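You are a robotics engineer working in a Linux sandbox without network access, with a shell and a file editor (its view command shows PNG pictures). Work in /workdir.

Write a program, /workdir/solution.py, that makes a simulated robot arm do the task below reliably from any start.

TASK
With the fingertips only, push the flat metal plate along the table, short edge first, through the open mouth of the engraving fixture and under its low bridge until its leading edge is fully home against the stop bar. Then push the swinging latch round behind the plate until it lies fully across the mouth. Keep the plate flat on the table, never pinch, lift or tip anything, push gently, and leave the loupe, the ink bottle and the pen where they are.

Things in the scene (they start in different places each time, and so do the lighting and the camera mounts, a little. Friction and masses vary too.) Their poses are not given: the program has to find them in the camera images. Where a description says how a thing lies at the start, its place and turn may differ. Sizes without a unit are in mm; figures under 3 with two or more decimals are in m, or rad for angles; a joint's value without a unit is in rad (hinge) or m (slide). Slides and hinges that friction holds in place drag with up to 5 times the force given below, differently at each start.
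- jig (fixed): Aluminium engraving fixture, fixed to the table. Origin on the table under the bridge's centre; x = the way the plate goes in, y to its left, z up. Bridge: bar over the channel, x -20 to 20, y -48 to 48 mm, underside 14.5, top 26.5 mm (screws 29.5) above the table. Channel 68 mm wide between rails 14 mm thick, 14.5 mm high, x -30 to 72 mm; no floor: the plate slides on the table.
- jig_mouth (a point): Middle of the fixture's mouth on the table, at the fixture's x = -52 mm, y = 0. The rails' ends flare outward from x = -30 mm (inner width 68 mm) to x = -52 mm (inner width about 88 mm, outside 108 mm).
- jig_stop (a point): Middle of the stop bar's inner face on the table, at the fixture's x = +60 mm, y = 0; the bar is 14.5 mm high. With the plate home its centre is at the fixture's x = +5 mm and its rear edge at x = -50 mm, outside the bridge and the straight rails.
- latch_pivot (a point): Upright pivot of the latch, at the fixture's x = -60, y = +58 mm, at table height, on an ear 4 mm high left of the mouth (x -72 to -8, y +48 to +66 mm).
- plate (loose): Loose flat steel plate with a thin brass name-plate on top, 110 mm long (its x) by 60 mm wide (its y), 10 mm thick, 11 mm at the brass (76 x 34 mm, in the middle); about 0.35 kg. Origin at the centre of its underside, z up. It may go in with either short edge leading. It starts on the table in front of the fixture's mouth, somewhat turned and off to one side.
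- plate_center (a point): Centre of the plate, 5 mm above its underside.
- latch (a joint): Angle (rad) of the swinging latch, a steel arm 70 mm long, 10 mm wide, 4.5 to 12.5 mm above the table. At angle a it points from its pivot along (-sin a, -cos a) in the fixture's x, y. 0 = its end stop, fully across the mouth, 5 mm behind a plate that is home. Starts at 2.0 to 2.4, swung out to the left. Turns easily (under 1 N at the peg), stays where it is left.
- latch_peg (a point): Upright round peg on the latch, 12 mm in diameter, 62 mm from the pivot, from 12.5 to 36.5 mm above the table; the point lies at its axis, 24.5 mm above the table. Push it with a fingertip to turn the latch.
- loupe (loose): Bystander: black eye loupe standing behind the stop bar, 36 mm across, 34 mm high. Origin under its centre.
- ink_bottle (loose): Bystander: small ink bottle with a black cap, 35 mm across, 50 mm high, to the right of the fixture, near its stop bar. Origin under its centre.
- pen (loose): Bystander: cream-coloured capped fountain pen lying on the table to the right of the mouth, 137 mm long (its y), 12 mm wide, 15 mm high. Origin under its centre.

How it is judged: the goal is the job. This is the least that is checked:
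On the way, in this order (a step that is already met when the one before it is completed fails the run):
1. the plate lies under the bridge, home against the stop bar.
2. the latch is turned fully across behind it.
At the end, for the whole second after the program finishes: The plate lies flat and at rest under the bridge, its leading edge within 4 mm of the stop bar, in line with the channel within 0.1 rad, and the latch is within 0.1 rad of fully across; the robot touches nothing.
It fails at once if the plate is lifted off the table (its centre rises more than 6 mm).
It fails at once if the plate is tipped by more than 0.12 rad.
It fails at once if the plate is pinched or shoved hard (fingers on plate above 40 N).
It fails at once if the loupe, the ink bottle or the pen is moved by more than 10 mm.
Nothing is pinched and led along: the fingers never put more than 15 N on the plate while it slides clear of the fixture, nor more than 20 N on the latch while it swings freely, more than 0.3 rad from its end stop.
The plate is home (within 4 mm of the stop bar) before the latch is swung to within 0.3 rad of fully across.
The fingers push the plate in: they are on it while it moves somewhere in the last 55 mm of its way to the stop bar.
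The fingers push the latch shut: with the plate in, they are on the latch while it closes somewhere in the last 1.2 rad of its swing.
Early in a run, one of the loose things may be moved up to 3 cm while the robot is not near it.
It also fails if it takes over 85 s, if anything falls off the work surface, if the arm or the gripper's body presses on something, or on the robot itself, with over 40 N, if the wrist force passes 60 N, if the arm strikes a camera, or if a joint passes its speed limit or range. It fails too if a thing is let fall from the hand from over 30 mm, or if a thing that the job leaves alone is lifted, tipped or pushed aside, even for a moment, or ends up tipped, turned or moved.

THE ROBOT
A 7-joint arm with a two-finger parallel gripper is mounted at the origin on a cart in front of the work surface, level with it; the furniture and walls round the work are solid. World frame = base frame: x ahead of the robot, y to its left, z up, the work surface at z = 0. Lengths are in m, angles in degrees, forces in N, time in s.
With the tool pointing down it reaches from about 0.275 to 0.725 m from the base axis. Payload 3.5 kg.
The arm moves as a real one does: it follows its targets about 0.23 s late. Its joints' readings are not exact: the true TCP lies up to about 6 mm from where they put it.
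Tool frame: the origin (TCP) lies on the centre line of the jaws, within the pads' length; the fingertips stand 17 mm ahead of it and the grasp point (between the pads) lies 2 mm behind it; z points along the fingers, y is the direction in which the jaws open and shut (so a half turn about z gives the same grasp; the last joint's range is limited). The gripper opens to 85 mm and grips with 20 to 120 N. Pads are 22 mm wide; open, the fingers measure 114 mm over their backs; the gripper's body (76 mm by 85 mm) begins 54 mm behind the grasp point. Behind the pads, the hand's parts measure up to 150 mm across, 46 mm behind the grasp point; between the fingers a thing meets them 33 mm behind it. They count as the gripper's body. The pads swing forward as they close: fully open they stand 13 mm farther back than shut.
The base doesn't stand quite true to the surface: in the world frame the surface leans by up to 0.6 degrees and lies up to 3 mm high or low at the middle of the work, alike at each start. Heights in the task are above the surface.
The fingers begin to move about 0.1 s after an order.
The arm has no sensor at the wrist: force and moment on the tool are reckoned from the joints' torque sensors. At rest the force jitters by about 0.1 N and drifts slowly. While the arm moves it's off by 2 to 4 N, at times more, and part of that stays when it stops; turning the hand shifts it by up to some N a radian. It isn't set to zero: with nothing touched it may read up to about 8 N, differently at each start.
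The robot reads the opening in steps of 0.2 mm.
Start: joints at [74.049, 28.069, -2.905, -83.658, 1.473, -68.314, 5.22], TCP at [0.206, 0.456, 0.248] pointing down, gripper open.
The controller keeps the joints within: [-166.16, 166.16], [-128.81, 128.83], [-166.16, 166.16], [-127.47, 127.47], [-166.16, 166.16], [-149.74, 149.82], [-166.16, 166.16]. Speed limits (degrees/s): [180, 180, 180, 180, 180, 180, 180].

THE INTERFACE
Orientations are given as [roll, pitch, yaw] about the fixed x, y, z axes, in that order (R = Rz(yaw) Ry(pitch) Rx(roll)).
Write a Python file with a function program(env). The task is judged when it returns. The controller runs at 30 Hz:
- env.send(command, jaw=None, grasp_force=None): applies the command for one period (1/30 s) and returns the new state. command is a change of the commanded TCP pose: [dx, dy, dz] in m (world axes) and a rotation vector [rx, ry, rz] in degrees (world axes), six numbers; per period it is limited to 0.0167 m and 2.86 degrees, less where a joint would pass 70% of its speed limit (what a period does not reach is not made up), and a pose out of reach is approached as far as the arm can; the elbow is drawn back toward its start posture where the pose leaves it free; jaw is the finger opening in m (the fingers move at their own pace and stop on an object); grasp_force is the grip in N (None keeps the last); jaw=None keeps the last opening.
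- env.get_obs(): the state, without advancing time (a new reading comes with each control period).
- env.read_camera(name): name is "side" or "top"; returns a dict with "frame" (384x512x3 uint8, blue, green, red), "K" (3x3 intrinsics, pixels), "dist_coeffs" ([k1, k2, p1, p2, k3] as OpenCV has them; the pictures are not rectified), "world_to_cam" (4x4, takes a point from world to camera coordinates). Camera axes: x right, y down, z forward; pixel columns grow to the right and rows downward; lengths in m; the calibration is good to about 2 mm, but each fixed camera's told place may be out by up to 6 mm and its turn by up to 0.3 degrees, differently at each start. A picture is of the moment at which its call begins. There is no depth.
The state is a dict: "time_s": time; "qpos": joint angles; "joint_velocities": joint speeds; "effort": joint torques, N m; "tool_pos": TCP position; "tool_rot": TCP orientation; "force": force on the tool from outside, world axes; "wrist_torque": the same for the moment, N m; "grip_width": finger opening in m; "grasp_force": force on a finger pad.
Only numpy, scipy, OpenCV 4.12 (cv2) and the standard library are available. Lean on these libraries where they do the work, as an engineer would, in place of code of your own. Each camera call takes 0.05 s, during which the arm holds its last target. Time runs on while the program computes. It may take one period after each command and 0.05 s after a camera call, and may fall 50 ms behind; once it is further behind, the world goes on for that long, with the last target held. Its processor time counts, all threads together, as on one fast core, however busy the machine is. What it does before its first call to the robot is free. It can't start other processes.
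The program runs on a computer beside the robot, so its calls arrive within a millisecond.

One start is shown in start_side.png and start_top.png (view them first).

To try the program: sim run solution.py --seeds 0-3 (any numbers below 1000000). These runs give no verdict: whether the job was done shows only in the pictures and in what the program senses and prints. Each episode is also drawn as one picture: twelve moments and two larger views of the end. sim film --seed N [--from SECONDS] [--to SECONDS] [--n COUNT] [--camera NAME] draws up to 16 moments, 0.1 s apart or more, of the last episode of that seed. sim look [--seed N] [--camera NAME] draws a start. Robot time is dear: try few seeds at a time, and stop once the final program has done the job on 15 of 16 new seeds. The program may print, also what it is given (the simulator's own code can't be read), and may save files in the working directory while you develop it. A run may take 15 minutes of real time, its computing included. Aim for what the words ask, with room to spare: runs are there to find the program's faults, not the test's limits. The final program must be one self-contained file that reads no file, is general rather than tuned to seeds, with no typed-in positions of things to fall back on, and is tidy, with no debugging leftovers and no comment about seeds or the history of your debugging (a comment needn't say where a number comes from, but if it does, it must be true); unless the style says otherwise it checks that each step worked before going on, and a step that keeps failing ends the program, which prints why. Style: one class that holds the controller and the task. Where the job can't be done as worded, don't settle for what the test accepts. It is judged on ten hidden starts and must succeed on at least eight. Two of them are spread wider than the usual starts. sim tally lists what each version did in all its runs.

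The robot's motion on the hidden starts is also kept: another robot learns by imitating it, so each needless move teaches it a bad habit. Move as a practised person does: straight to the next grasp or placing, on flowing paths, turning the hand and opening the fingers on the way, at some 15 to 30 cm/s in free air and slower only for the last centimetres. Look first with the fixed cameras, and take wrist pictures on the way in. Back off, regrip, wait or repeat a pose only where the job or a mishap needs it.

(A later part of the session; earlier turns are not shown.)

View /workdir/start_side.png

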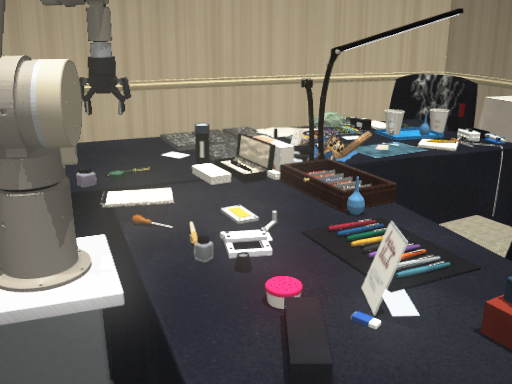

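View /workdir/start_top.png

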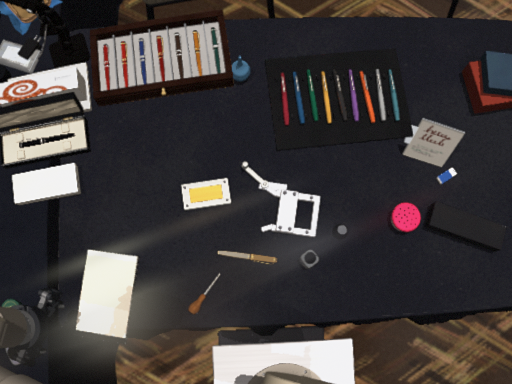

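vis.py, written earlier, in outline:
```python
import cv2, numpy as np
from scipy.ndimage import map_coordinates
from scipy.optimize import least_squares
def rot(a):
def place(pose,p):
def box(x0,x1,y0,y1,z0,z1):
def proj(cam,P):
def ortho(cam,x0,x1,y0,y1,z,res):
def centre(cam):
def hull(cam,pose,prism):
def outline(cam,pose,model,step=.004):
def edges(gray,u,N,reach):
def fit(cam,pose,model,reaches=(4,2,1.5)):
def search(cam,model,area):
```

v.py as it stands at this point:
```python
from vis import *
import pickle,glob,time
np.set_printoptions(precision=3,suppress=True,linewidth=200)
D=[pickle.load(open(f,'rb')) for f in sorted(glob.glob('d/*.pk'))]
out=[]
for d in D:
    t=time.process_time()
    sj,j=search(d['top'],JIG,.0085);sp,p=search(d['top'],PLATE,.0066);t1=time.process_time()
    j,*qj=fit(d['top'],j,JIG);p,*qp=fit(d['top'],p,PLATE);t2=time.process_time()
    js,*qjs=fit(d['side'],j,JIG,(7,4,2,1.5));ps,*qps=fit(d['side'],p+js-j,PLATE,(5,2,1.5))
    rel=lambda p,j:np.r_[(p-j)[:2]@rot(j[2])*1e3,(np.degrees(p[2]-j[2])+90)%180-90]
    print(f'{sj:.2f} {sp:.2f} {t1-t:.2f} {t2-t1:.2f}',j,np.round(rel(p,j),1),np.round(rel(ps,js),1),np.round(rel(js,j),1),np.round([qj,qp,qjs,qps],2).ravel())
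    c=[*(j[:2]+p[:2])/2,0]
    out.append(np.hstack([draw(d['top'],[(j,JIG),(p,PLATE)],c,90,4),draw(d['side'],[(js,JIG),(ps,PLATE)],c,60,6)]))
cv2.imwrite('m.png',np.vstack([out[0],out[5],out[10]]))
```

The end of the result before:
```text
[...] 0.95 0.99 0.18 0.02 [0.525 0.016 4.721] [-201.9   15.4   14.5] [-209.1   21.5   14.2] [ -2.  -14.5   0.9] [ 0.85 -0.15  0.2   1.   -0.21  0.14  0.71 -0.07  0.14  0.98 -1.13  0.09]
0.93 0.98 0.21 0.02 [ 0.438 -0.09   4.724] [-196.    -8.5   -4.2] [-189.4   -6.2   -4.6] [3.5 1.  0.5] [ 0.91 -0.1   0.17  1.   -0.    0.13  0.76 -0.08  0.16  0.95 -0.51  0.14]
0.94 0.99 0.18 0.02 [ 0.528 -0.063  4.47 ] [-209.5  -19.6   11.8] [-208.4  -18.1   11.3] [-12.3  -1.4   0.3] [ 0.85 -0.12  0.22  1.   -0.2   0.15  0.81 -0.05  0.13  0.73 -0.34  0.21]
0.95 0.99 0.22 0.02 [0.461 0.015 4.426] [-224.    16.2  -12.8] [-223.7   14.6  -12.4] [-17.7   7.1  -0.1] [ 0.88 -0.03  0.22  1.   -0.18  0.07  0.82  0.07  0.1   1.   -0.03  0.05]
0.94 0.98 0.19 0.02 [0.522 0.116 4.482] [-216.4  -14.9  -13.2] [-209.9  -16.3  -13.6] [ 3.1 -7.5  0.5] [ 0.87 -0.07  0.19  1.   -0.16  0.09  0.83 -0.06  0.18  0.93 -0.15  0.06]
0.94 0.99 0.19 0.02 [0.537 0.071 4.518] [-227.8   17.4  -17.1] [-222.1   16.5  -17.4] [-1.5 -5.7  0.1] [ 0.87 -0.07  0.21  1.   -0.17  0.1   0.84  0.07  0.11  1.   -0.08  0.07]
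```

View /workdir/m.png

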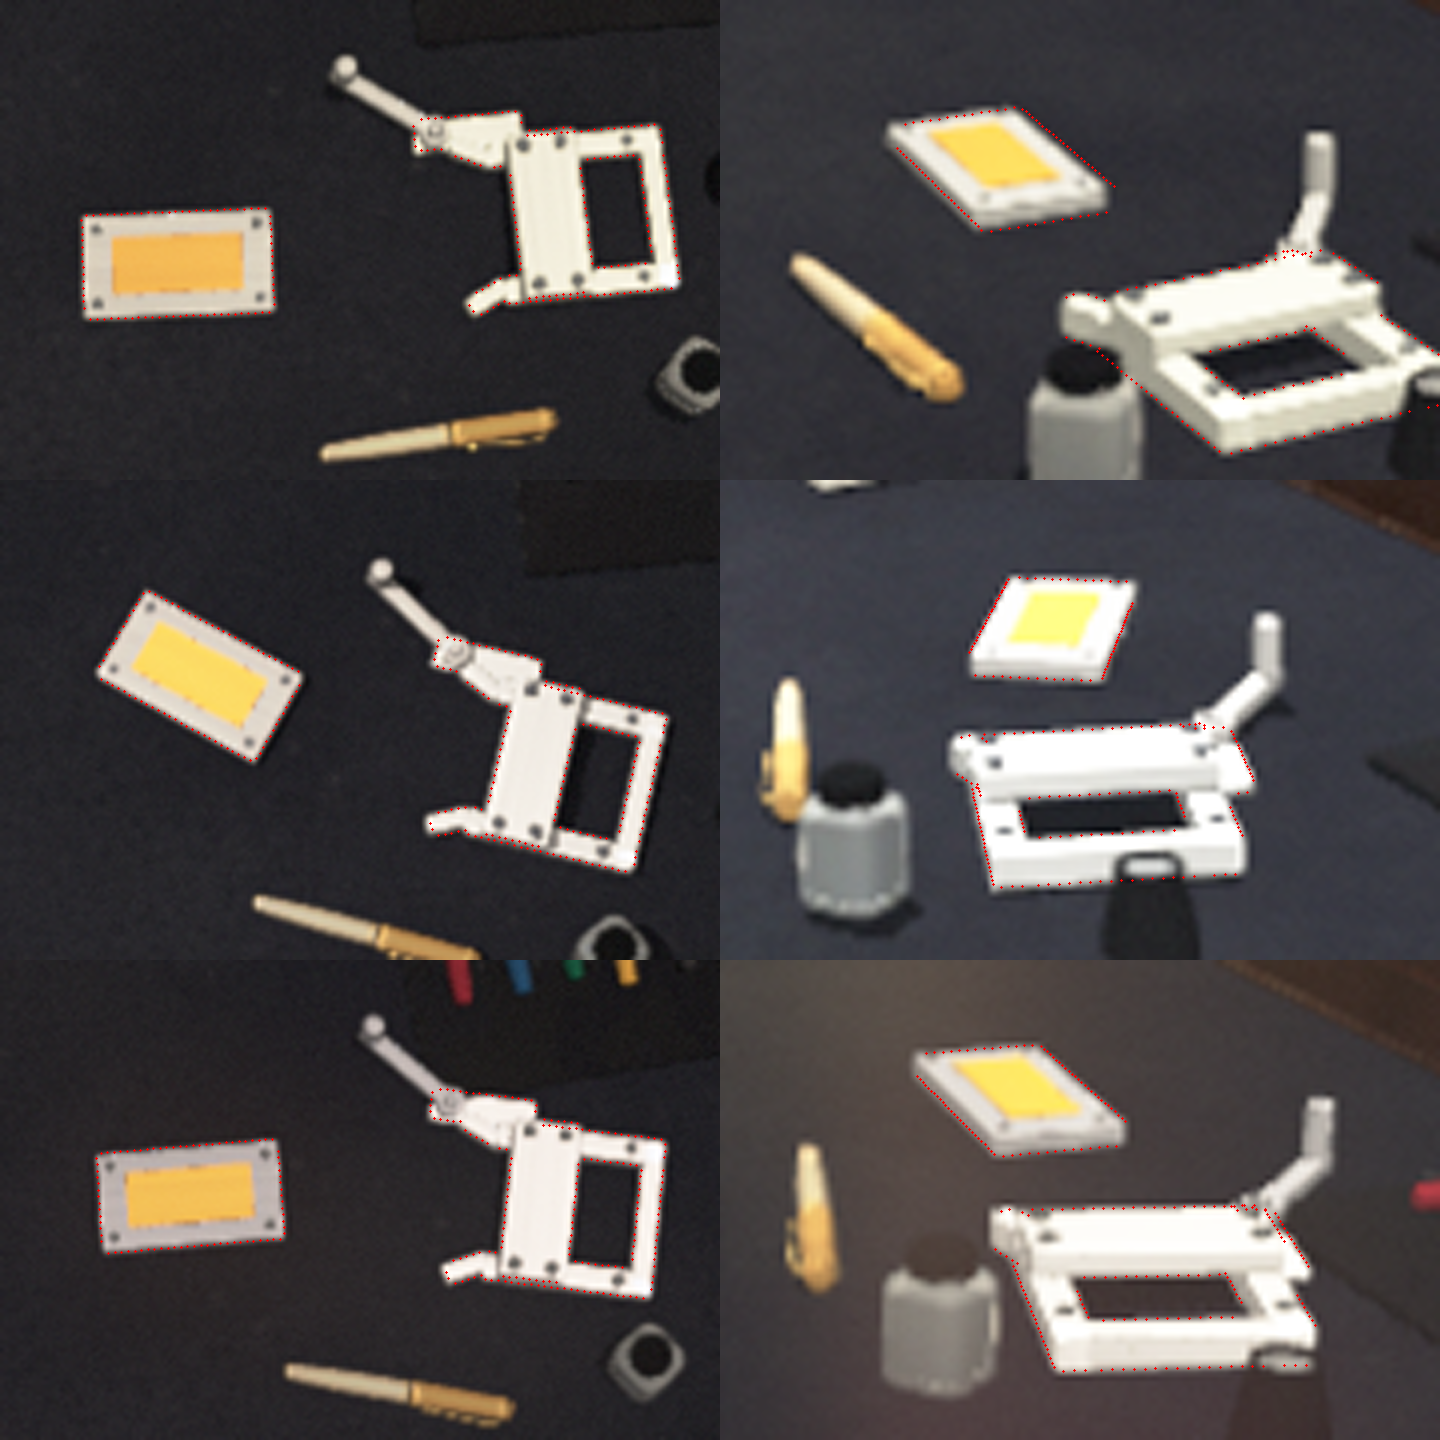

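```bash
cd /workdir; cat vis.py > ex.py; cat >> ex.py <<'E'
import pickle
from scipy.spatial.transform import Rotation as Ro
def program(env):
    log=[];pics=[]
    top=env.read_camera('top');side=env.read_camera('side')
    j=fit(top,search(top,JIG,.0085)[1],JIG)[0];p=fit(top,search(top,PLATE,.0066)[1],PLATE)[0]
    j[2]=(j[2]+np.pi)%(2*np.pi)-np.pi;p[2]=j[2]+(p[2]-j[2]+np.pi/2)%np.pi-np.pi/2
    o=env.get_obs();S=dict(c=np.r_[o['tool_pos'],np.radians(o['tool_rot'][2])],o=o,ph='')
    def snap():
        pics.append((S['ph'],env.get_obs(),env.read_camera('top'),env.read_camera('side')))
    pics.append(('start',o,top,side))
    def step(t,jaw=None):
        d=t-S['c'];S['c']=np.array(t)
        S['o']=env.send([*d[:3],0,0,np.degrees(d[3])],jaw=jaw);log.append((S['ph'],S['c'].copy(),S['o']))
    def go(t,T,jaw=None):
        a=S['c'].copy();n=int(T*30)
        for i in range(1,n+1):
            s=i/n;step(a+(np.array(t)-a)*(10*s**3-15*s**4+6*s**5),jaw)
    def hold(T): go(S['c'].copy(),T)
    b=place(p,[-.055-.011-.02,0])
    S['ph']='app';go([*b,.10,p[2]+np.pi],1.8,.028);snap();go([*b,.032,p[2]+np.pi],.8);hold(.4);snap()
    S['ph']='down';f0=S['o']['force'][2]
    while S['c'][2]>0.002 and S['o']['force'][2]-f0<6: step(S['c']-[0,0,.0005,0])
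    z=S['o']['tool_pos'][2];print(z,S['c'])
    S['ph']='up';go([*b,z+.004,p[2]+np.pi],.3);hold(.4);snap()
    S['ph']='push';b=place(p,[-.066,0]);go([*b,z+.004,p[2]+np.pi],.6)
    e=place(j,[-.09,0]);L=np.linalg.norm(e-p[:2]);t0=rot(p[2])[:,0]*L;t1=rot(j[2])[:,0]*L
    from scipy.interpolate import CubicHermiteSpline
    sp=CubicHermiteSpline([0,1],[p[:2],e],[t0,t1])
    for i in range(1,76):
        d=sp(i/75,1);q=np.r_[sp(i/75),np.arctan2(d[1],d[0])]
        step(np.r_[place(q,[-.066,0]),z+.004,q[2]+np.pi])
        if i%25==0:snap()
    S['ph']='in';u=rot(j[2])[:,0];f0=S['o']['force'].copy()
    for i in range(130):
        step(S['c']+np.r_[u*(.002 if i<35 else .0006),0,0])
        if i in(15,34):snap()
        if -(S['o']['force']-f0)[:2]@u>8:break
    S['ph']='home';go(np.r_[S['o']['tool_pos'],S['c'][3]],.1);hold(.3);snap()
    S['ph']='back';go(S['c']+np.r_[-u*.015,0,0],.4);go(S['c']+[0,0,.06,0],.7,0.0);hold(.3);snap()
    go([*place(j,[-.15,.0]),z+.02,j[2]+np.pi*1.5],2.2);hold(.4);snap()
    pickle.dump((j,p,log,pics),open('/workdir/ex.pkl','wb'))
E
sim run ex.py --seeds 3
```

```text
seed 3: ran (17.87 s, 0.21 s of it while the program computed)
  peaks (forces smoothed over 0.04 s; joint_speed as a share of its limit): {'wrist_N': 27.64, 'joint_speed': 0.31}
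  printed:
    0.016624773720653883 [0.5014393  0.30863942 0.013      1.30065319]
seed 3 drawn, picture: /workdir/pics/film_15_3.png
1 run
```

```bash
cd /workdir; cat > v.py <<'E'
from vis import *
import pickle
np.set_printoptions(precision=1,suppress=True,linewidth=200)
j,p,log,pics=pickle.load(open('ex.pkl','rb'))
for i,(ph,c,o) in enumerate(log):
    if i%5==0 or ph in('down','home') and i%1==0 and o['tool_pos'][2]<.022: print(f"{ph} {o['time_s']:.2f}",c[:3]*1e3,round(np.degrees(c[3]),1),(o['tool_pos']-c[:3])*1e3,o['tool_rot'],o['force'],round(o['grip_width']*1e3,1),round(o['qpos'][6]))
out=[]
for ph,o,t,s in pics[1:]:
    c=[*o['tool_pos'][:2],.04]
    out.append(np.hstack([draw(t,[],c,75,3),draw(s,[],c,75,3)]))
out+=[out[0]*0]*(len(out)%2)
cv2.imwrite('m.png',np.vstack([np.hstack(out[i:i+2]) for i in range(0,len(out),2)]))
E
python3 v.py; python3 -c "import matplotlib"
```

View /workdir/m.png

View /workdir/pics/film_15_3.png

```text
app 0.34 [204.6 456.3 248. ] 65.8 [-0.  0.  0.] [-179.9    0.    65.8] [1.8 0.8 1.9] 85.3 5
app 0.51 [208.  454.6 246.3] 65.9 [-3.4  1.7  1.7] [-179.9    0.    65.8] [1.8 0.6 2. ] 73.2 5
app 0.68 [222.6 447.4 239. ] 66.3 [-15.3   9.1   9. ] [-179.9   -0.2   66. ] [0.9 0.7 1.1] 49.1 5
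app 0.84 [251.5 433.  224.6] 67.2 [-31.1  16.9  18.1] [180.   -0.2  66.4] [0.5 0.5 0.7] 28.1 3
app 1.01 [293.2 412.3 203.9] 68.4 [-48.2  25.4  25.9] [180.   -0.2  67.1] [1.4 0.1 0.2] 28.1 -1
app 1.18 [342.7 387.6 179.2] 69.9 [-60.3  32.1  32.2] [180.   -0.1  68.1] [ 0.1  0.3 -0.2] 28.1 -7
app 1.34 [393.6 362.3 153.8] 71.3 [-64.7  32.7  34.1] [179.9   0.   69.2] [ 0.8 -0.7  1. ] 28.1 -14
app 1.51 [439.1 339.6 131.1] 72.7 [-61.4  30.4  31.3] [-180.     0.1   70.6] [ 0.8 -1.   1.1] 28.1 -21
app 1.68 [473.5 322.5 113.9] 73.7 [-49.4  23.7  24.9] [-179.9    0.2   71.9] [0.2 1.1 0. ] 28.1 -27
app 1.84 [493.8 312.4 103.8] 74.3 [-32.5  14.2  15.7] [-179.9    0.2   72.9] [ 2.2 -0.4 -0.1] 28.1 -32
app 2.01 [501.  308.9 100.2] 74.5 [-15.1   4.7   6.4] [-179.9    0.2   73.6] [ 2.  -0.4 -1. ] 28.1 -34
app 2.27 [501.4 308.6  99.7] 74.5 [-1.1  0.7  1.5] [180.   -0.   74.4] [ 0.   0.5 -0.1] 28.1 -36
app 2.44 [501.4 308.6  89.6] 74.5 [ 0.3  0.3 10.7] [180.   -0.   74.5] [ 0.2  0.1 -0.1] 28.1 -36
app 2.61 [501.4 308.6  66. ] 74.5 [ 2.4  1.1 27.6] [179.8  -0.2  74.5] [1.6 0.9 2. ] 28.1 -36
app 2.77 [501.4 308.6  42.4] 74.5 [ 1.1  0.5 30.2] [-180.    -0.1   74.5] [2.4 0.  1.4] 28.1 -36
app 2.94 [501.4 308.6  32.3] 74.5 [ 0.1  0.2 16.9] [-179.9    0.    74.6] [1.7 0.2 0. ] 28.1 -36
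app 3.11 [501.4 308.6  32. ] 74.5 [ 0.3 -0.4  4.4] [-179.9    0.1   74.5] [ 2.6  0.  -0.3] 28.1 -36
app 3.27 [501.4 308.6  32. ] 74.5 [ 1.3 -0.3  1.8] [180.   -0.   74.5] [ 1.8 -0.5  0.8] 28.1 -36
down 3.54 [501.4 308.6  31.5] 74.5 [ 1.2 -0.5  1.2] [180.   -0.   74.5] [ 1.7 -0.8  1. ] 28.1 -36
down 3.71 [501.4 308.6  29. ] 74.5 [ 1.2 -0.5  3.1] [180.   -0.   74.4] [ 1.  -0.7  0.7] 28.1 -36
down 3.88 [501.4 308.6  26.5] 74.5 [ 1.  -0.6  3.4] [-180.    -0.    74.4] [1.1 0.  0.4] 28.1 -36
down 4.04 [501.4 308.6  24. ] 74.5 [ 1.1 -0.6  3.5] [-180.     0.    74.5] [1.5 0.5 0.7] 28.1 -36
down 4.21 [501.4 308.6  21.5] 74.5 [ 1.  -0.6  3.5] [-180.     0.    74.4] [1.2 0.7 1.5] 28.1 -36
down 4.38 [501.4 308.6  19. ] 74.5 [ 1.1 -0.6  3.5] [180.    0.   74.5] [ 0.5 -0.   1.8] 28.1 -36
down 4.44 [501.4 308.6  18. ] 74.5 [ 1.1 -0.6  3.5] [-180.     0.    74.5] [0.3 0.  1.8] 28.1 -36
down 4.47 [501.4 308.6  17.5] 74.5 [ 1.1 -0.6  3.5] [-180.     0.    74.5] [0.1 0.1 2. ] 28.1 -36
down 4.51 [501.4 308.6  17. ] 74.5 [ 1.  -0.6  3.5] [-180.     0.    74.5] [-0.   0.   2.2] 28.1 -36
down 4.54 [501.4 308.6  16.5] 74.5 [ 1.  -0.6  3.5] [-180.    -0.    74.5] [-0.  -0.3  2. ] 28.1 -36
down 4.58 [501.4 308.6  16. ] 74.5 [ 1.  -0.6  3.5] [-180.    -0.    74.5] [ 0.1 -0.1  1.9] 28.1 -36
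down 4.61 [501.4 308.6  15.5] 74.5 [ 1.  -0.6  3.5] [-180.    -0.    74.4] [0.4 0.1 2.2] 28.1 -36
down 4.64 [501.4 308.6  15. ] 74.5 [ 1.1 -0.6  3.5] [-180.     0.    74.4] [0.2 0.6 1.9] 28.1 -36
down 4.67 [501.4 308.6  14.5] 74.5 [ 1.1 -0.7  3.5] [-180.     0.    74.4] [0.  0.5 1.7] 28.1 -36
down 4.71 [501.4 308.6  14. ] 74.5 [ 1.1 -0.8  3.6] [-180.     0.    74.4] [0.1 0.6 1.7] 28.1 -36
down 4.74 [501.4 308.6  13.5] 74.5 [ 1.2 -0.8  3.6] [180.    0.   74.4] [0.1 0.7 1.8] 28.1 -36
down 4.78 [501.4 308.6  13. ] 74.5 [ 1.2 -0.8  3.6] [180.    0.   74.5] [-1.1  1.  11.9] 28.1 -36
up 4.88 [501.4 308.6  14.6] 74.5 [ 1.4 -0.8  1.9] [180.    0.   74.4] [-7.   0.2 23.9] 28.1 -36
up 5.04 [501.4 308.6  20.5] 74.5 [ 1.4 -0.8 -4.1] [180.    0.   74.4] [-9.1  0.6 27.7] 28.1 -36
up 5.21 [501.4 308.6  20.6] 74.5 [ 0.9 -1.4 -3.6] [-180.     0.1   74.4] [-0.1  1.3  0.4] 28.1 -36
up 5.38 [501.4 308.6  20.6] 74.5 [ 0.9 -1.4 -1.4] [-180.     0.1   74.4] [ 0.7  1.2 -0.3] 28.1 -36
push 5.64 [501.4 308.4  20.6] 74.5 [ 1.1 -1.3 -0.2] [180.    0.1  74.4] [ 1.7  0.8 -0.5] 28.1 -36
push 5.81 [499.8 302.9  20.6] 74.5 [2.6 4.5 0.1] [180.    0.   74.5] [ 2.2  0.7 -0.2] 28.1 -36
push 5.97 [497.2 293.4  20.6] 74.5 [ 3.4 12.   0.3] [-180.    -0.    74.6] [ 2.4  1.6 -0.6] 28.1 -36
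push 6.14 [496.1 289.4  20.6] 74.5 [2.8 6.4 0.4] [-180.     0.    74.5] [1.8 2.5 0.2] 28.1 -37
push 6.31 [490.8 283.2  20.6] 77.7 [6.9 7.7 0.5] [180.   -0.   74.7] [3.  2.9 2. ] 28.1 -38
push 6.47 [485.1 275.   20.6] 81.3 [8.5 9.2 0.5] [180.   -0.   76.8] [2.3 2.3 1.8] 28.1 -40
push 6.64 [480.3 266.4  20.6] 84.5 [7.7 9.7 0.5] [-180.    0.   80.] [2.2 3.2 0.9] 28.1 -43
push 6.81 [476.6 257.6  20.6] 87.2 [ 6.5 10.2  0.6] [-180.     0.    83.1] [ 0.9  2.  -0.7] 28.1 -47
push 6.97 [473.7 248.5  20.6] 89.4 [ 5.3 10.5  0.7] [180.  -0.  86.] [ 0.8  1.6 -0.4] 28.1 -50
push 7.24 [471.8 239.4  20.6] 91.2 [3.4 8.  0.7] [180.    0.   89.1] [2.6 1.5 0.6] 28.1 -54
push 7.41 [470.6 230.1  20.6] 92.4 [ 3.  11.5  0.4] [180.   -0.   90.6] [1.1 2.4 0.7] 28.1 -56
push 7.58 [470.1 220.8  20.6] 93.3 [ 2.  12.5  0.2] [180.   -0.   92.1] [1.9 1.4 1. ] 28.1 -58
push 7.74 [470.2 211.5  20.6] 93.7 [ 1.3 11.8  0.2] [180.    0.   92.9] [1.2 1.9 0.2] 28.1 -60
push 7.91 [470.8 202.3  20.6] 93.6 [ 0.6 11.8  0.3] [180.    0.   93.4] [1.4 1.8 0.2] 28.1 -61
push 8.18 [472.  193.1  20.6] 93.2 [0.1 8.4 0.3] [180.    0.   93.5] [0.7 1.5 0.5] 28.1 -63
push 8.34 [473.5 183.9  20.6] 92.2 [-0.7 11.4  0.3] [180.   -0.   93.2] [0.7 1.6 1.3] 28.1 -64
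push 8.51 [475.3 174.7  20.6] 90.9 [-1.2 11.4  0.3] [-180.     0.    92.4] [ 0.2  2.4 -0.1] 28.1 -64
push 8.68 [477.4 165.5  20.6] 89.0 [-1.6 11.6  0.5] [180.   -0.   91.2] [ 0.8  2.6 -1.2] 28.1 -65
push 8.84 [479.7 156.2  20.6] 86.8 [-1.8 11.7  1.2] [179.9  -0.   89.6] [ 1.   2.8 -0.8] 28.1 -65
in 9.11 [479.7 146.4  20.6] 86.2 [0.7 8.8 0.3] [-180.     0.    86.8] [1.2 3.1 0.7] 28.1 -64
in 9.28 [479.  136.4  20.6] 86.2 [ 2.9 12.8  0.2] [179.9  -0.1  86.4] [0.6 2.2 1.4] 28.1 -65
in 9.44 [478.3 126.4  20.6] 86.2 [ 1.5 12.2 -0.7] [-179.9    0.1   86.2] [ 0.9  2.2 -1.1] 28.1 -66
in 9.71 [477.7 116.4  20.6] 86.2 [1.7 7.9 0.2] [-180.     0.    86.1] [1.2 1.4 0.2] 28.1 -67
in 9.88 [477.  106.5  20.6] 86.2 [ 2.  12.2  0.2] [180.   -0.   86.2] [1.5 2.4 0.3] 28.1 -68
in 10.04 [476.4  96.5  20.6] 86.2 [ 1.9 12.4  0.3] [180.    0.   86.2] [1.3 3.2 0.7] 28.1 -69
in 10.21 [475.7  86.5  20.6] 86.2 [ 2.  12.6  0.3] [180.    0.   86.2] [1.2 1.9 0.4] 28.1 -71
in 10.47 [475.4  82.1  20.6] 86.2 [1.4 3.6 0.3] [180.    0.   86.1] [-0.3  1.8  0.4] 28.1 -72
in 10.64 [475.2  79.1  20.6] 86.2 [1.4 3.9 0.3] [180.   -0.   86.2] [0.5 2.8 0.7] 28.1 -73
in 10.81 [475.1  76.1  20.6] 86.2 [1.3 3.6 0.2] [180.    0.   86.2] [1.1 2.  0.7] 28.1 -73
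in 10.97 [474.9  73.1  20.6] 86.2 [1.3 3.5 0.2] [180.    0.   86.2] [1.1 2.9 1. ] 28.1 -74
in 11.14 [474.7  70.1  20.6] 86.2 [1.3 3.4 0.2] [-180.     0.    86.2] [1.6 2.2 1.1] 28.1 -74
in 11.31 [474.5  67.1  20.6] 86.2 [1.3 3.4 0.2] [-180.     0.    86.2] [1.3 2.  0.4] 28.1 -75
in 11.47 [474.3  64.1  20.6] 86.2 [1.3 3.4 0.2] [-180.     0.    86.2] [ 0.7  2.6 -0.2] 28.1 -75
in 11.64 [474.1  61.2  20.6] 86.2 [1.3 3.4 0.2] [-180.     0.    86.2] [0.7 2.8 0.5] 28.1 -76
in 11.81 [473.9  58.2  20.6] 86.2 [1.7 4.9 0.2] [180.   -0.1  86.2] [0.5 8.6 1.5] 28.1 -76
home 11.91 [474.2  58.2  20.7] 86.2 [1.7 4.6 0.2] [179.9  -0.2  86.2] [ 0.8 13.9  2.4] 28.1 -76
home 11.94 [475.4  61.6  20.8] 86.2 [0.5 1.1 0. ] [179.9  -0.2  86.2] [ 0.5 16.   3.4] 28.1 -76
home 11.97 [475.8  62.9  20.9] 86.2 [ 0.1 -0.1 -0. ] [179.9  -0.3  86.2] [ 0.4 17.5  4. ] 28.1 -76
home 12.01 [475.8  62.9  20.9] 86.2 [ 0.1 -0.2 -0. ] [179.9  -0.3  86.2] [ 0.3 18.   4.3] 28.1 -76
home 12.04 [475.8  62.9  20.9] 86.2 [ 0.1 -0.1 -0. ] [179.9  -0.3  86.2] [ 0.7 17.   3.9] 28.1 -76
home 12.07 [475.8  62.9  20.9] 86.2 [ 0.1 -0.1  0. ] [179.9  -0.3  86.2] [ 0.9 16.5  2.3] 28.1 -76
home 12.11 [475.8  62.9  20.9] 86.2 [ 0.1 -0.1  0.1] [179.9  -0.3  86.2] [ 0.7 14.7  0.1] 28.1 -76
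home 12.14 [475.8  62.9  20.9] 86.2 [ 0.1 -0.   0.2] [179.9  -0.2  86.2] [ 0.9 12.5 -3.5] 28.1 -76
home 12.18 [475.8  62.9  20.9] 86.2 [ 0.2 -0.   0.3] [179.9  -0.2  86.2] [ 0.7 11.5 -3.4] 28.1 -76
home 12.21 [475.8  62.9  20.9] 86.2 [ 0.2 -0.   0.5] [179.9  -0.2  86.2] [-0.4 11.  -3.4] 28.1 -76
home 12.24 [475.8  62.9  20.9] 86.2 [0.3 0.  0.6] [179.9  -0.2  86.1] [-0.3  9.8 -3.5] 28.1 -76
home 12.28 [475.8  62.9  20.9] 86.2 [0.3 0.  0.6] [179.9  -0.2  86.1] [-0.2  9.6 -3.6] 28.1 -76
back 12.41 [475.8  63.   20.9] 86.2 [ 0.3 -0.   0.6] [180.   -0.2  86.1] [-0.4  8.6 -3.5] 28.1 -76
back 12.57 [476.3  70.4  20.9] 86.2 [-0.2 -7.4  0.6] [180.   -0.1  86.1] [-0.1  7.4 -3.6] 28.1 -76
back 12.74 [476.8  77.8  20.9] 86.2 [  0.2 -12.1   1.1] [179.9   0.   86. ] [ 0.3 -0.7 -1.1] 28.1 -76
back 12.91 [476.8  77.8  23.9] 86.2 [ 0.9 -3.2 -2.6] [180.   -0.   86.2] [ 0.7  0.5 -0.6] 24.4 -75
back 13.07 [476.8  77.8  42.9] 86.2 [ -0.5  -1.8 -20.4] [-179.8    0.1   86.2] [ 1.   0.2 -2.1] 0.7 -75
back 13.24 [476.8  77.8  68.3] 86.2 [ -0.2  -1.1 -30.9] [-179.8    0.    86.1] [ 1.1 -0.4 -1.8] 0.0 -75
back 13.41 [476.8  77.8  80.4] 86.2 [  1.6  -0.3 -19.2] [179.9  -0.1  86.1] [ 1.8  0.6 -0.9] 0.0 -75
back 13.57 [476.8  77.8  80.9] 86.2 [ 1.9 -0.2 -4.7] [179.9  -0.1  86.1] [ 2.2  1.2 -0.9] 0.0 -75
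back 13.74 [476.8  77.8  80.9] 86.2 [ 0.8 -0.5 -1.4] [-180.    -0.    86.2] [ 1.9  0.9 -1. ] 0.0 -75
back 14.01 [476.8  78.   80.8] 86.4 [ 0.8 -0.8 -0.1] [-180.     0.    86.2] [ 1.9  1.2 -0.6] 0.0 -75
back 14.18 [476.9  79.3  80. ] 88.1 [ 0.9 -2.2  1. ] [-180.     0.    86.3] [ 1.5  1.7 -0.6] 0.0 -75
back 14.34 [477.   82.6  77.9] 92.3 [ 1.5 -4.6  3.2] [180.    0.1  87.7] [ 1.6  0.7 -0.4] 0.0 -76
back 14.51 [477.3  88.2  74.3] 99.5 [ 1.2 -6.6  4.6] [180.    0.   91.4] [0.3 0.6 0.1] 0.0 -78
back 14.68 [477.6  95.9  69.5] 109.4 [ 1.1 -9.6  6.4] [180.    0.   97.6] [ 0.2  0.9 -0.1] 0.0 -83
back 14.84 [478.  105.2  63.7] 121.1 [  1.  -12.    7.8] [180.    0.1 106.4] [ 1.1 -0.9  0.6] 0.0 -89
back 15.01 [478.4 115.1  57.5] 133.8 [  1.  -13.4   8.7] [180.    0.1 117.4] [-0.1 -1.   0.3] 0.0 -98
back 15.18 [478.8 124.9  51.4] 146.3 [  1.1 -13.6   9. ] [180.    0.1 129.6] [ 1.2 -0.3  0.8] 0.0 -106
back 15.34 [479.2 133.6  45.9] 157.4 [  1.7 -12.5   9.5] [179.9   0.2 141.9] [ 0.5 -0.7  0.9] 0.0 -116
back 15.51 [479.5 140.5  41.6] 166.2 [  2.  -10.4   8.5] [179.9   0.2 153.3] [ 0.6 -0.5 -0.4] 0.0 -124
back 15.68 [479.7 145.2  38.6] 172.2 [ 2.1 -7.6  6.8] [179.9   0.2 162.7] [ 1.  -0.5  1.5] 0.0 -131
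back 15.84 [479.8 147.6  37.1] 175.3 [ 2.4 -5.   4.9] [179.9   0.2 169.6] [ 0.6 -1.7  1.4] 0.0 -137
back 16.01 [479.8 148.3  36.6] 176.2 [ 1.5 -3.4  2.8] [-180.     0.1  173.7] [ 0.1 -2.   0.8] 0.0 -141
back 16.18 [479.8 148.4  36.6] 176.2 [ 1.2 -1.   1.2] [-180.     0.1  175.6] [-0.9 -2.1  0.4] 0.0 -143
back 16.34 [479.8 148.4  36.6] 176.2 [ 1.3 -0.8  0.6] [180.    0.1 176.1] [-1.  -1.9  1. ] 0.0 -144
Traceback (most recent call last):
  File "<string>", line 1, in <module>
    import matplotlib
ModuleNotFoundError: No module named 'matplotlib'
```

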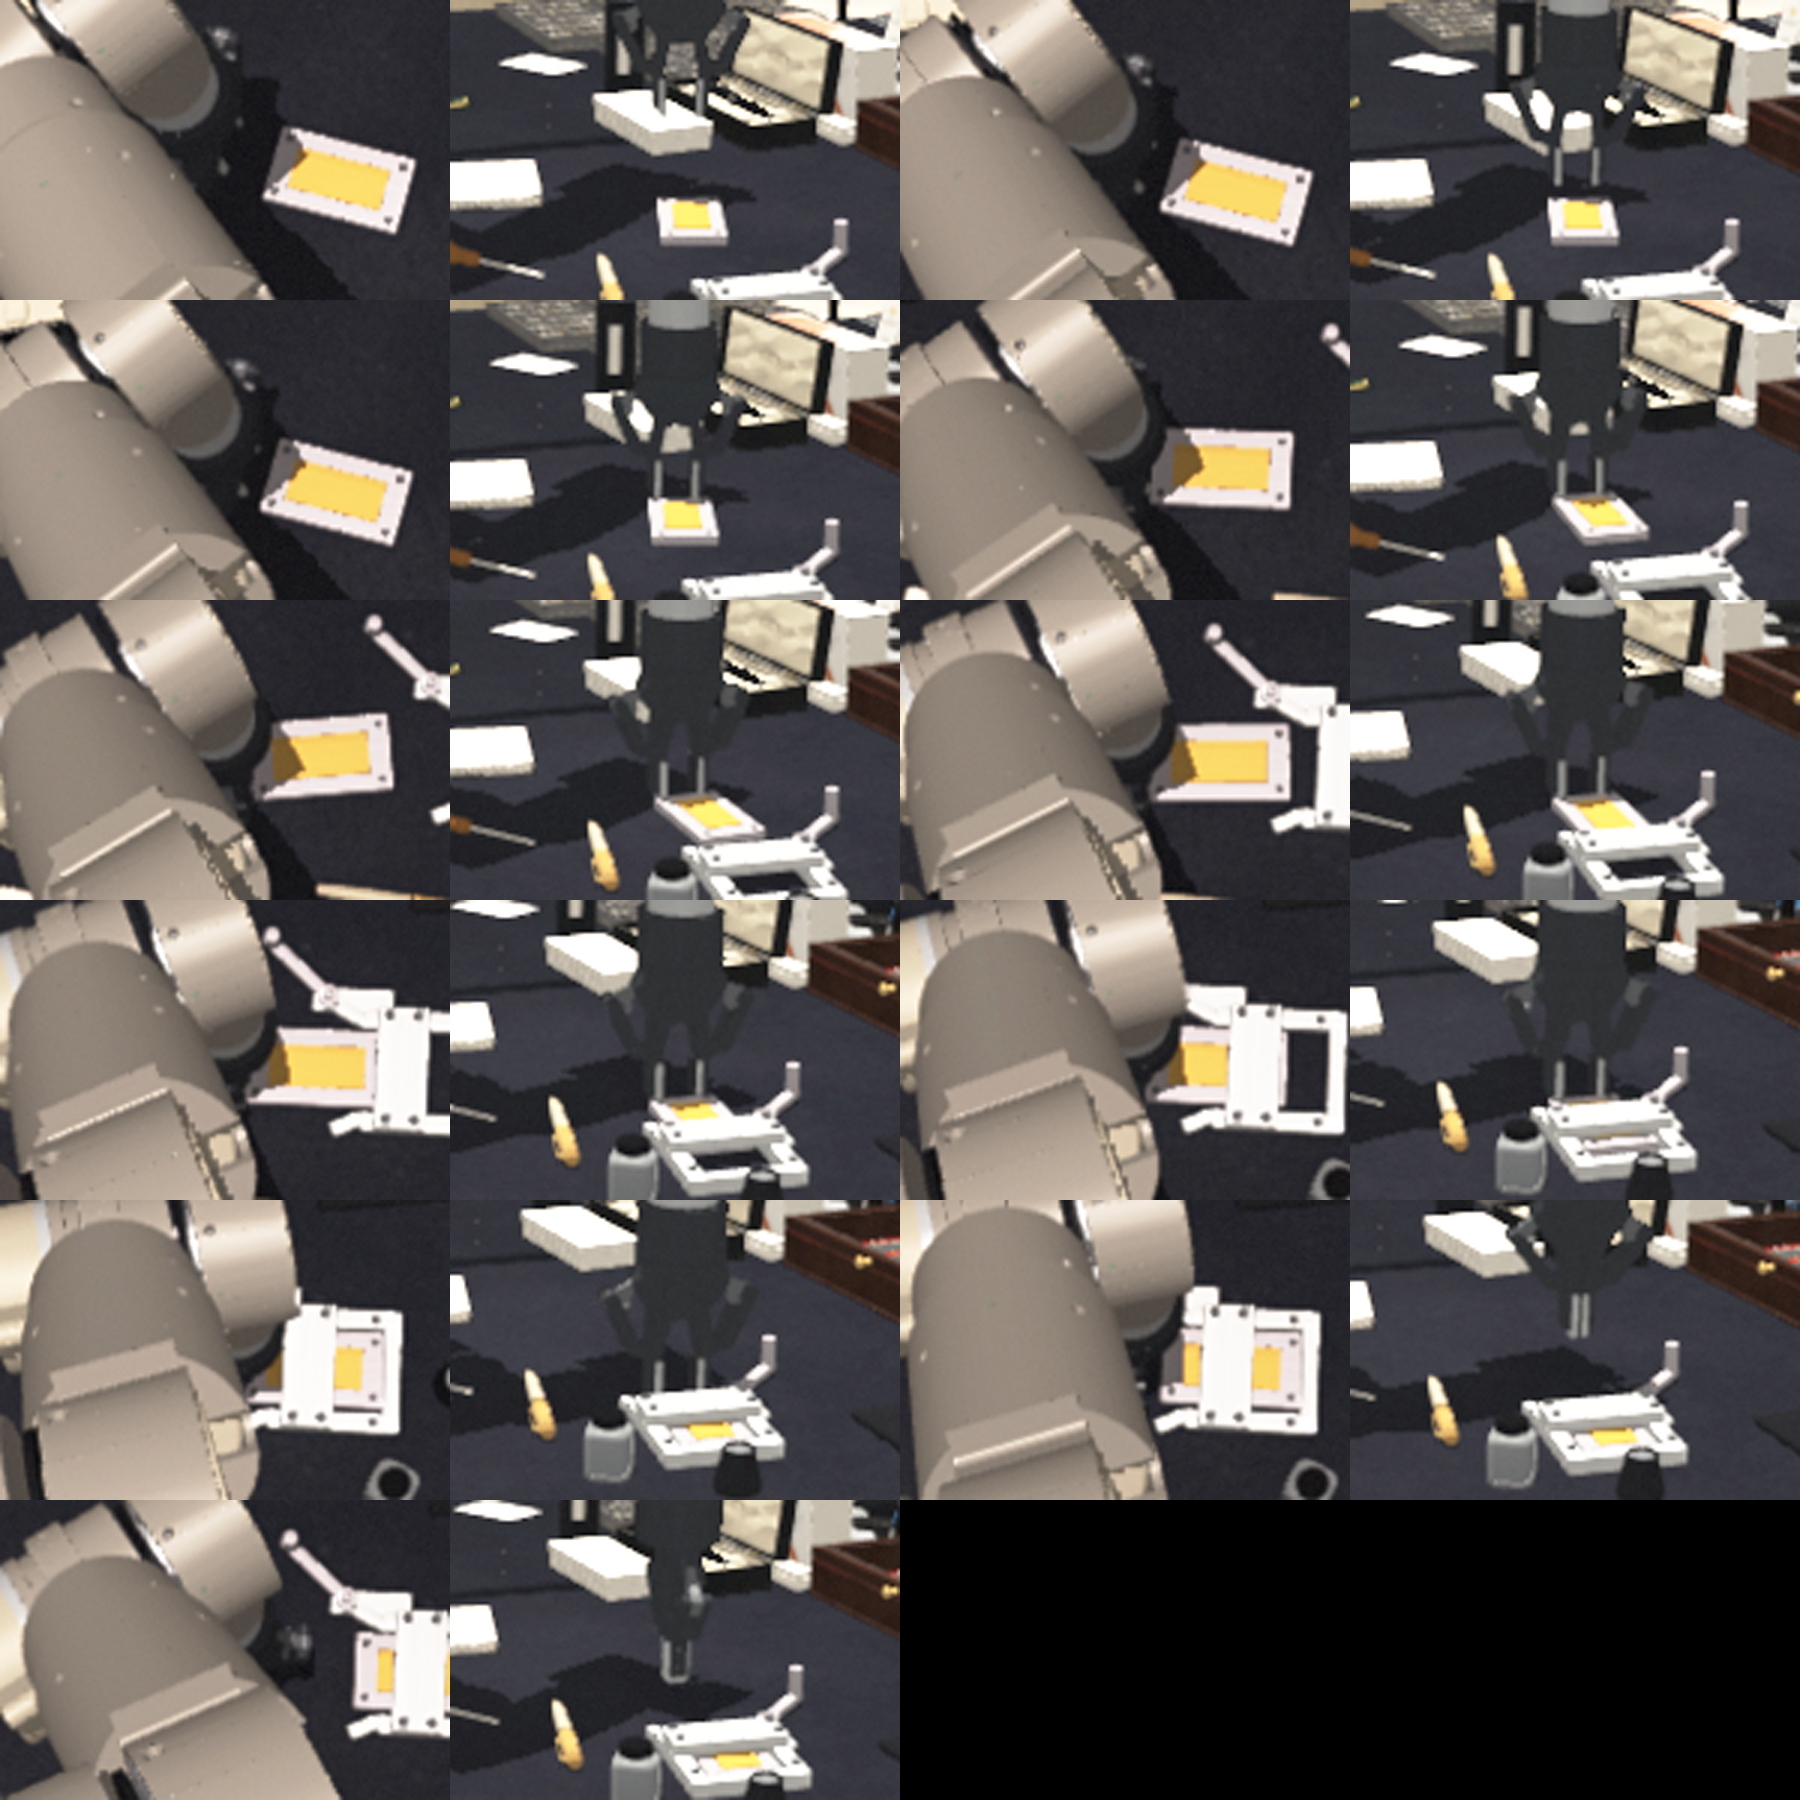

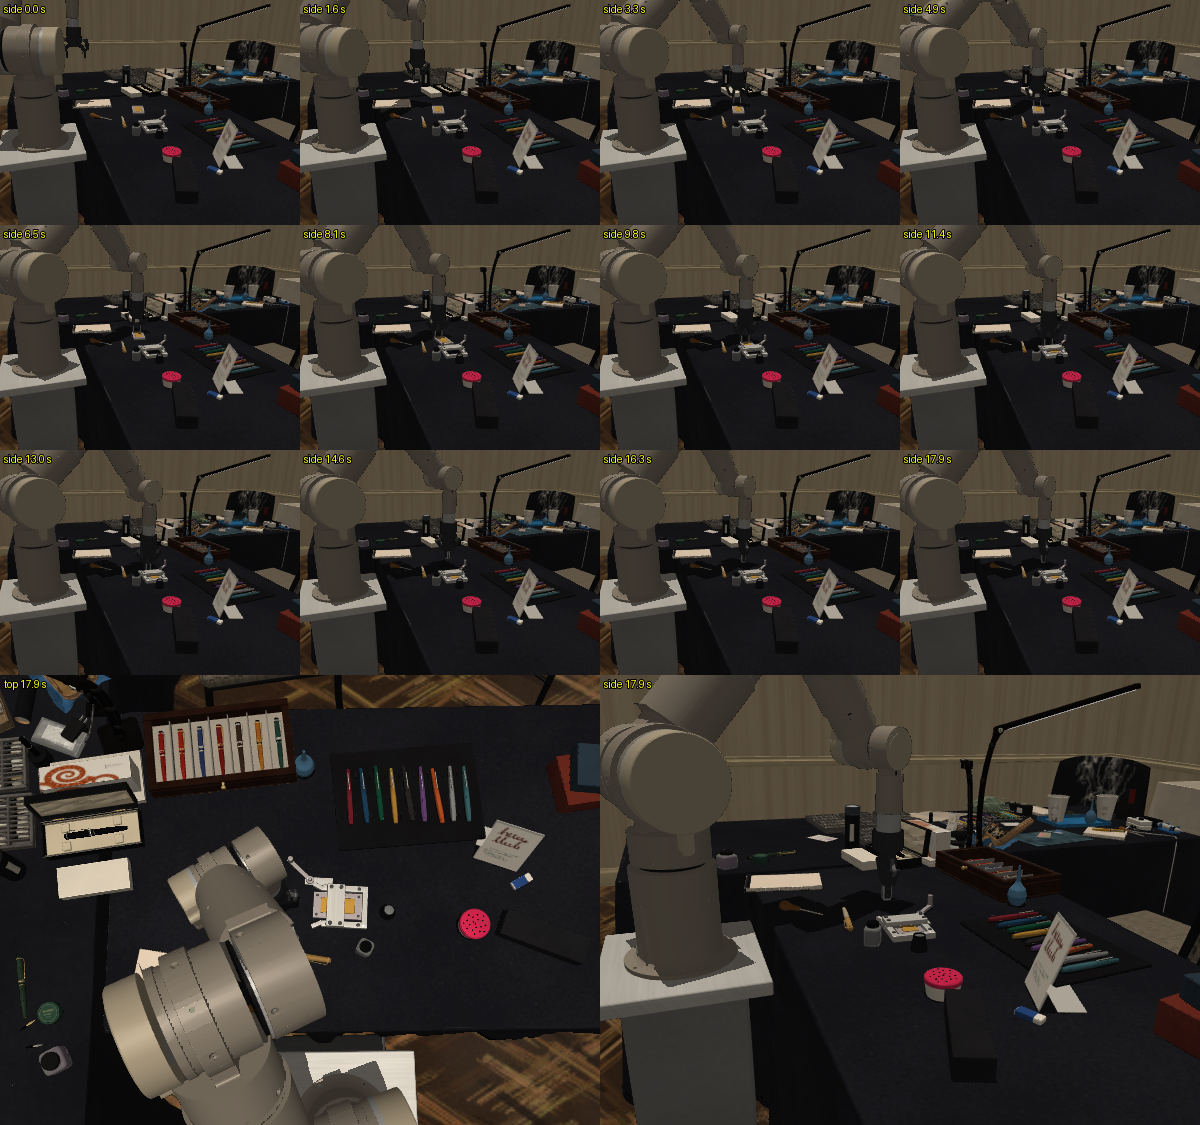

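```bash
cd /workdir; cat > v.py <<'E'
from vis import *
import pickle
from scipy.spatial.transform import Rotation as Ro
np.set_printoptions(precision=1,suppress=True,linewidth=250)
j,p,log,pics=pickle.load(open('ex.pkl','rb'))
out=[]
for k in (2,3,5,9,10,11):
    ph,o,t,s=pics[k]
    R=Ro.from_euler('xyz',o['tool_rot'],degrees=True).as_matrix()
    Y,Z=np.meshgrid(np.arange(-.06,.06,.0002),np.arange(-.08,.04,.0002))
    ax=R[:,1] if k!=11 else -R[:,0]
    P=o['tool_pos']+Y[...,None]*ax+Z[...,None]*R[:,2]
    im=cv2.remap(s['frame'],proj(s,P).astype(np.float32),None,cv2.INTER_CUBIC)
    im=(255*(im/255)**.6).astype(np.uint8)
    for g in range(0,600,50): im[:,g][::6]=(0,0,255);im[g][::6]=(0,0,255)
    cv2.circle(im,(300,400),4,(0,255,0),-1)
    out.append(im)
cv2.imwrite('m.png',np.vstack([np.hstack(out[:3]),np.hstack(out[3:])]))
E
python3 v.py
```

View /workdir/m.png

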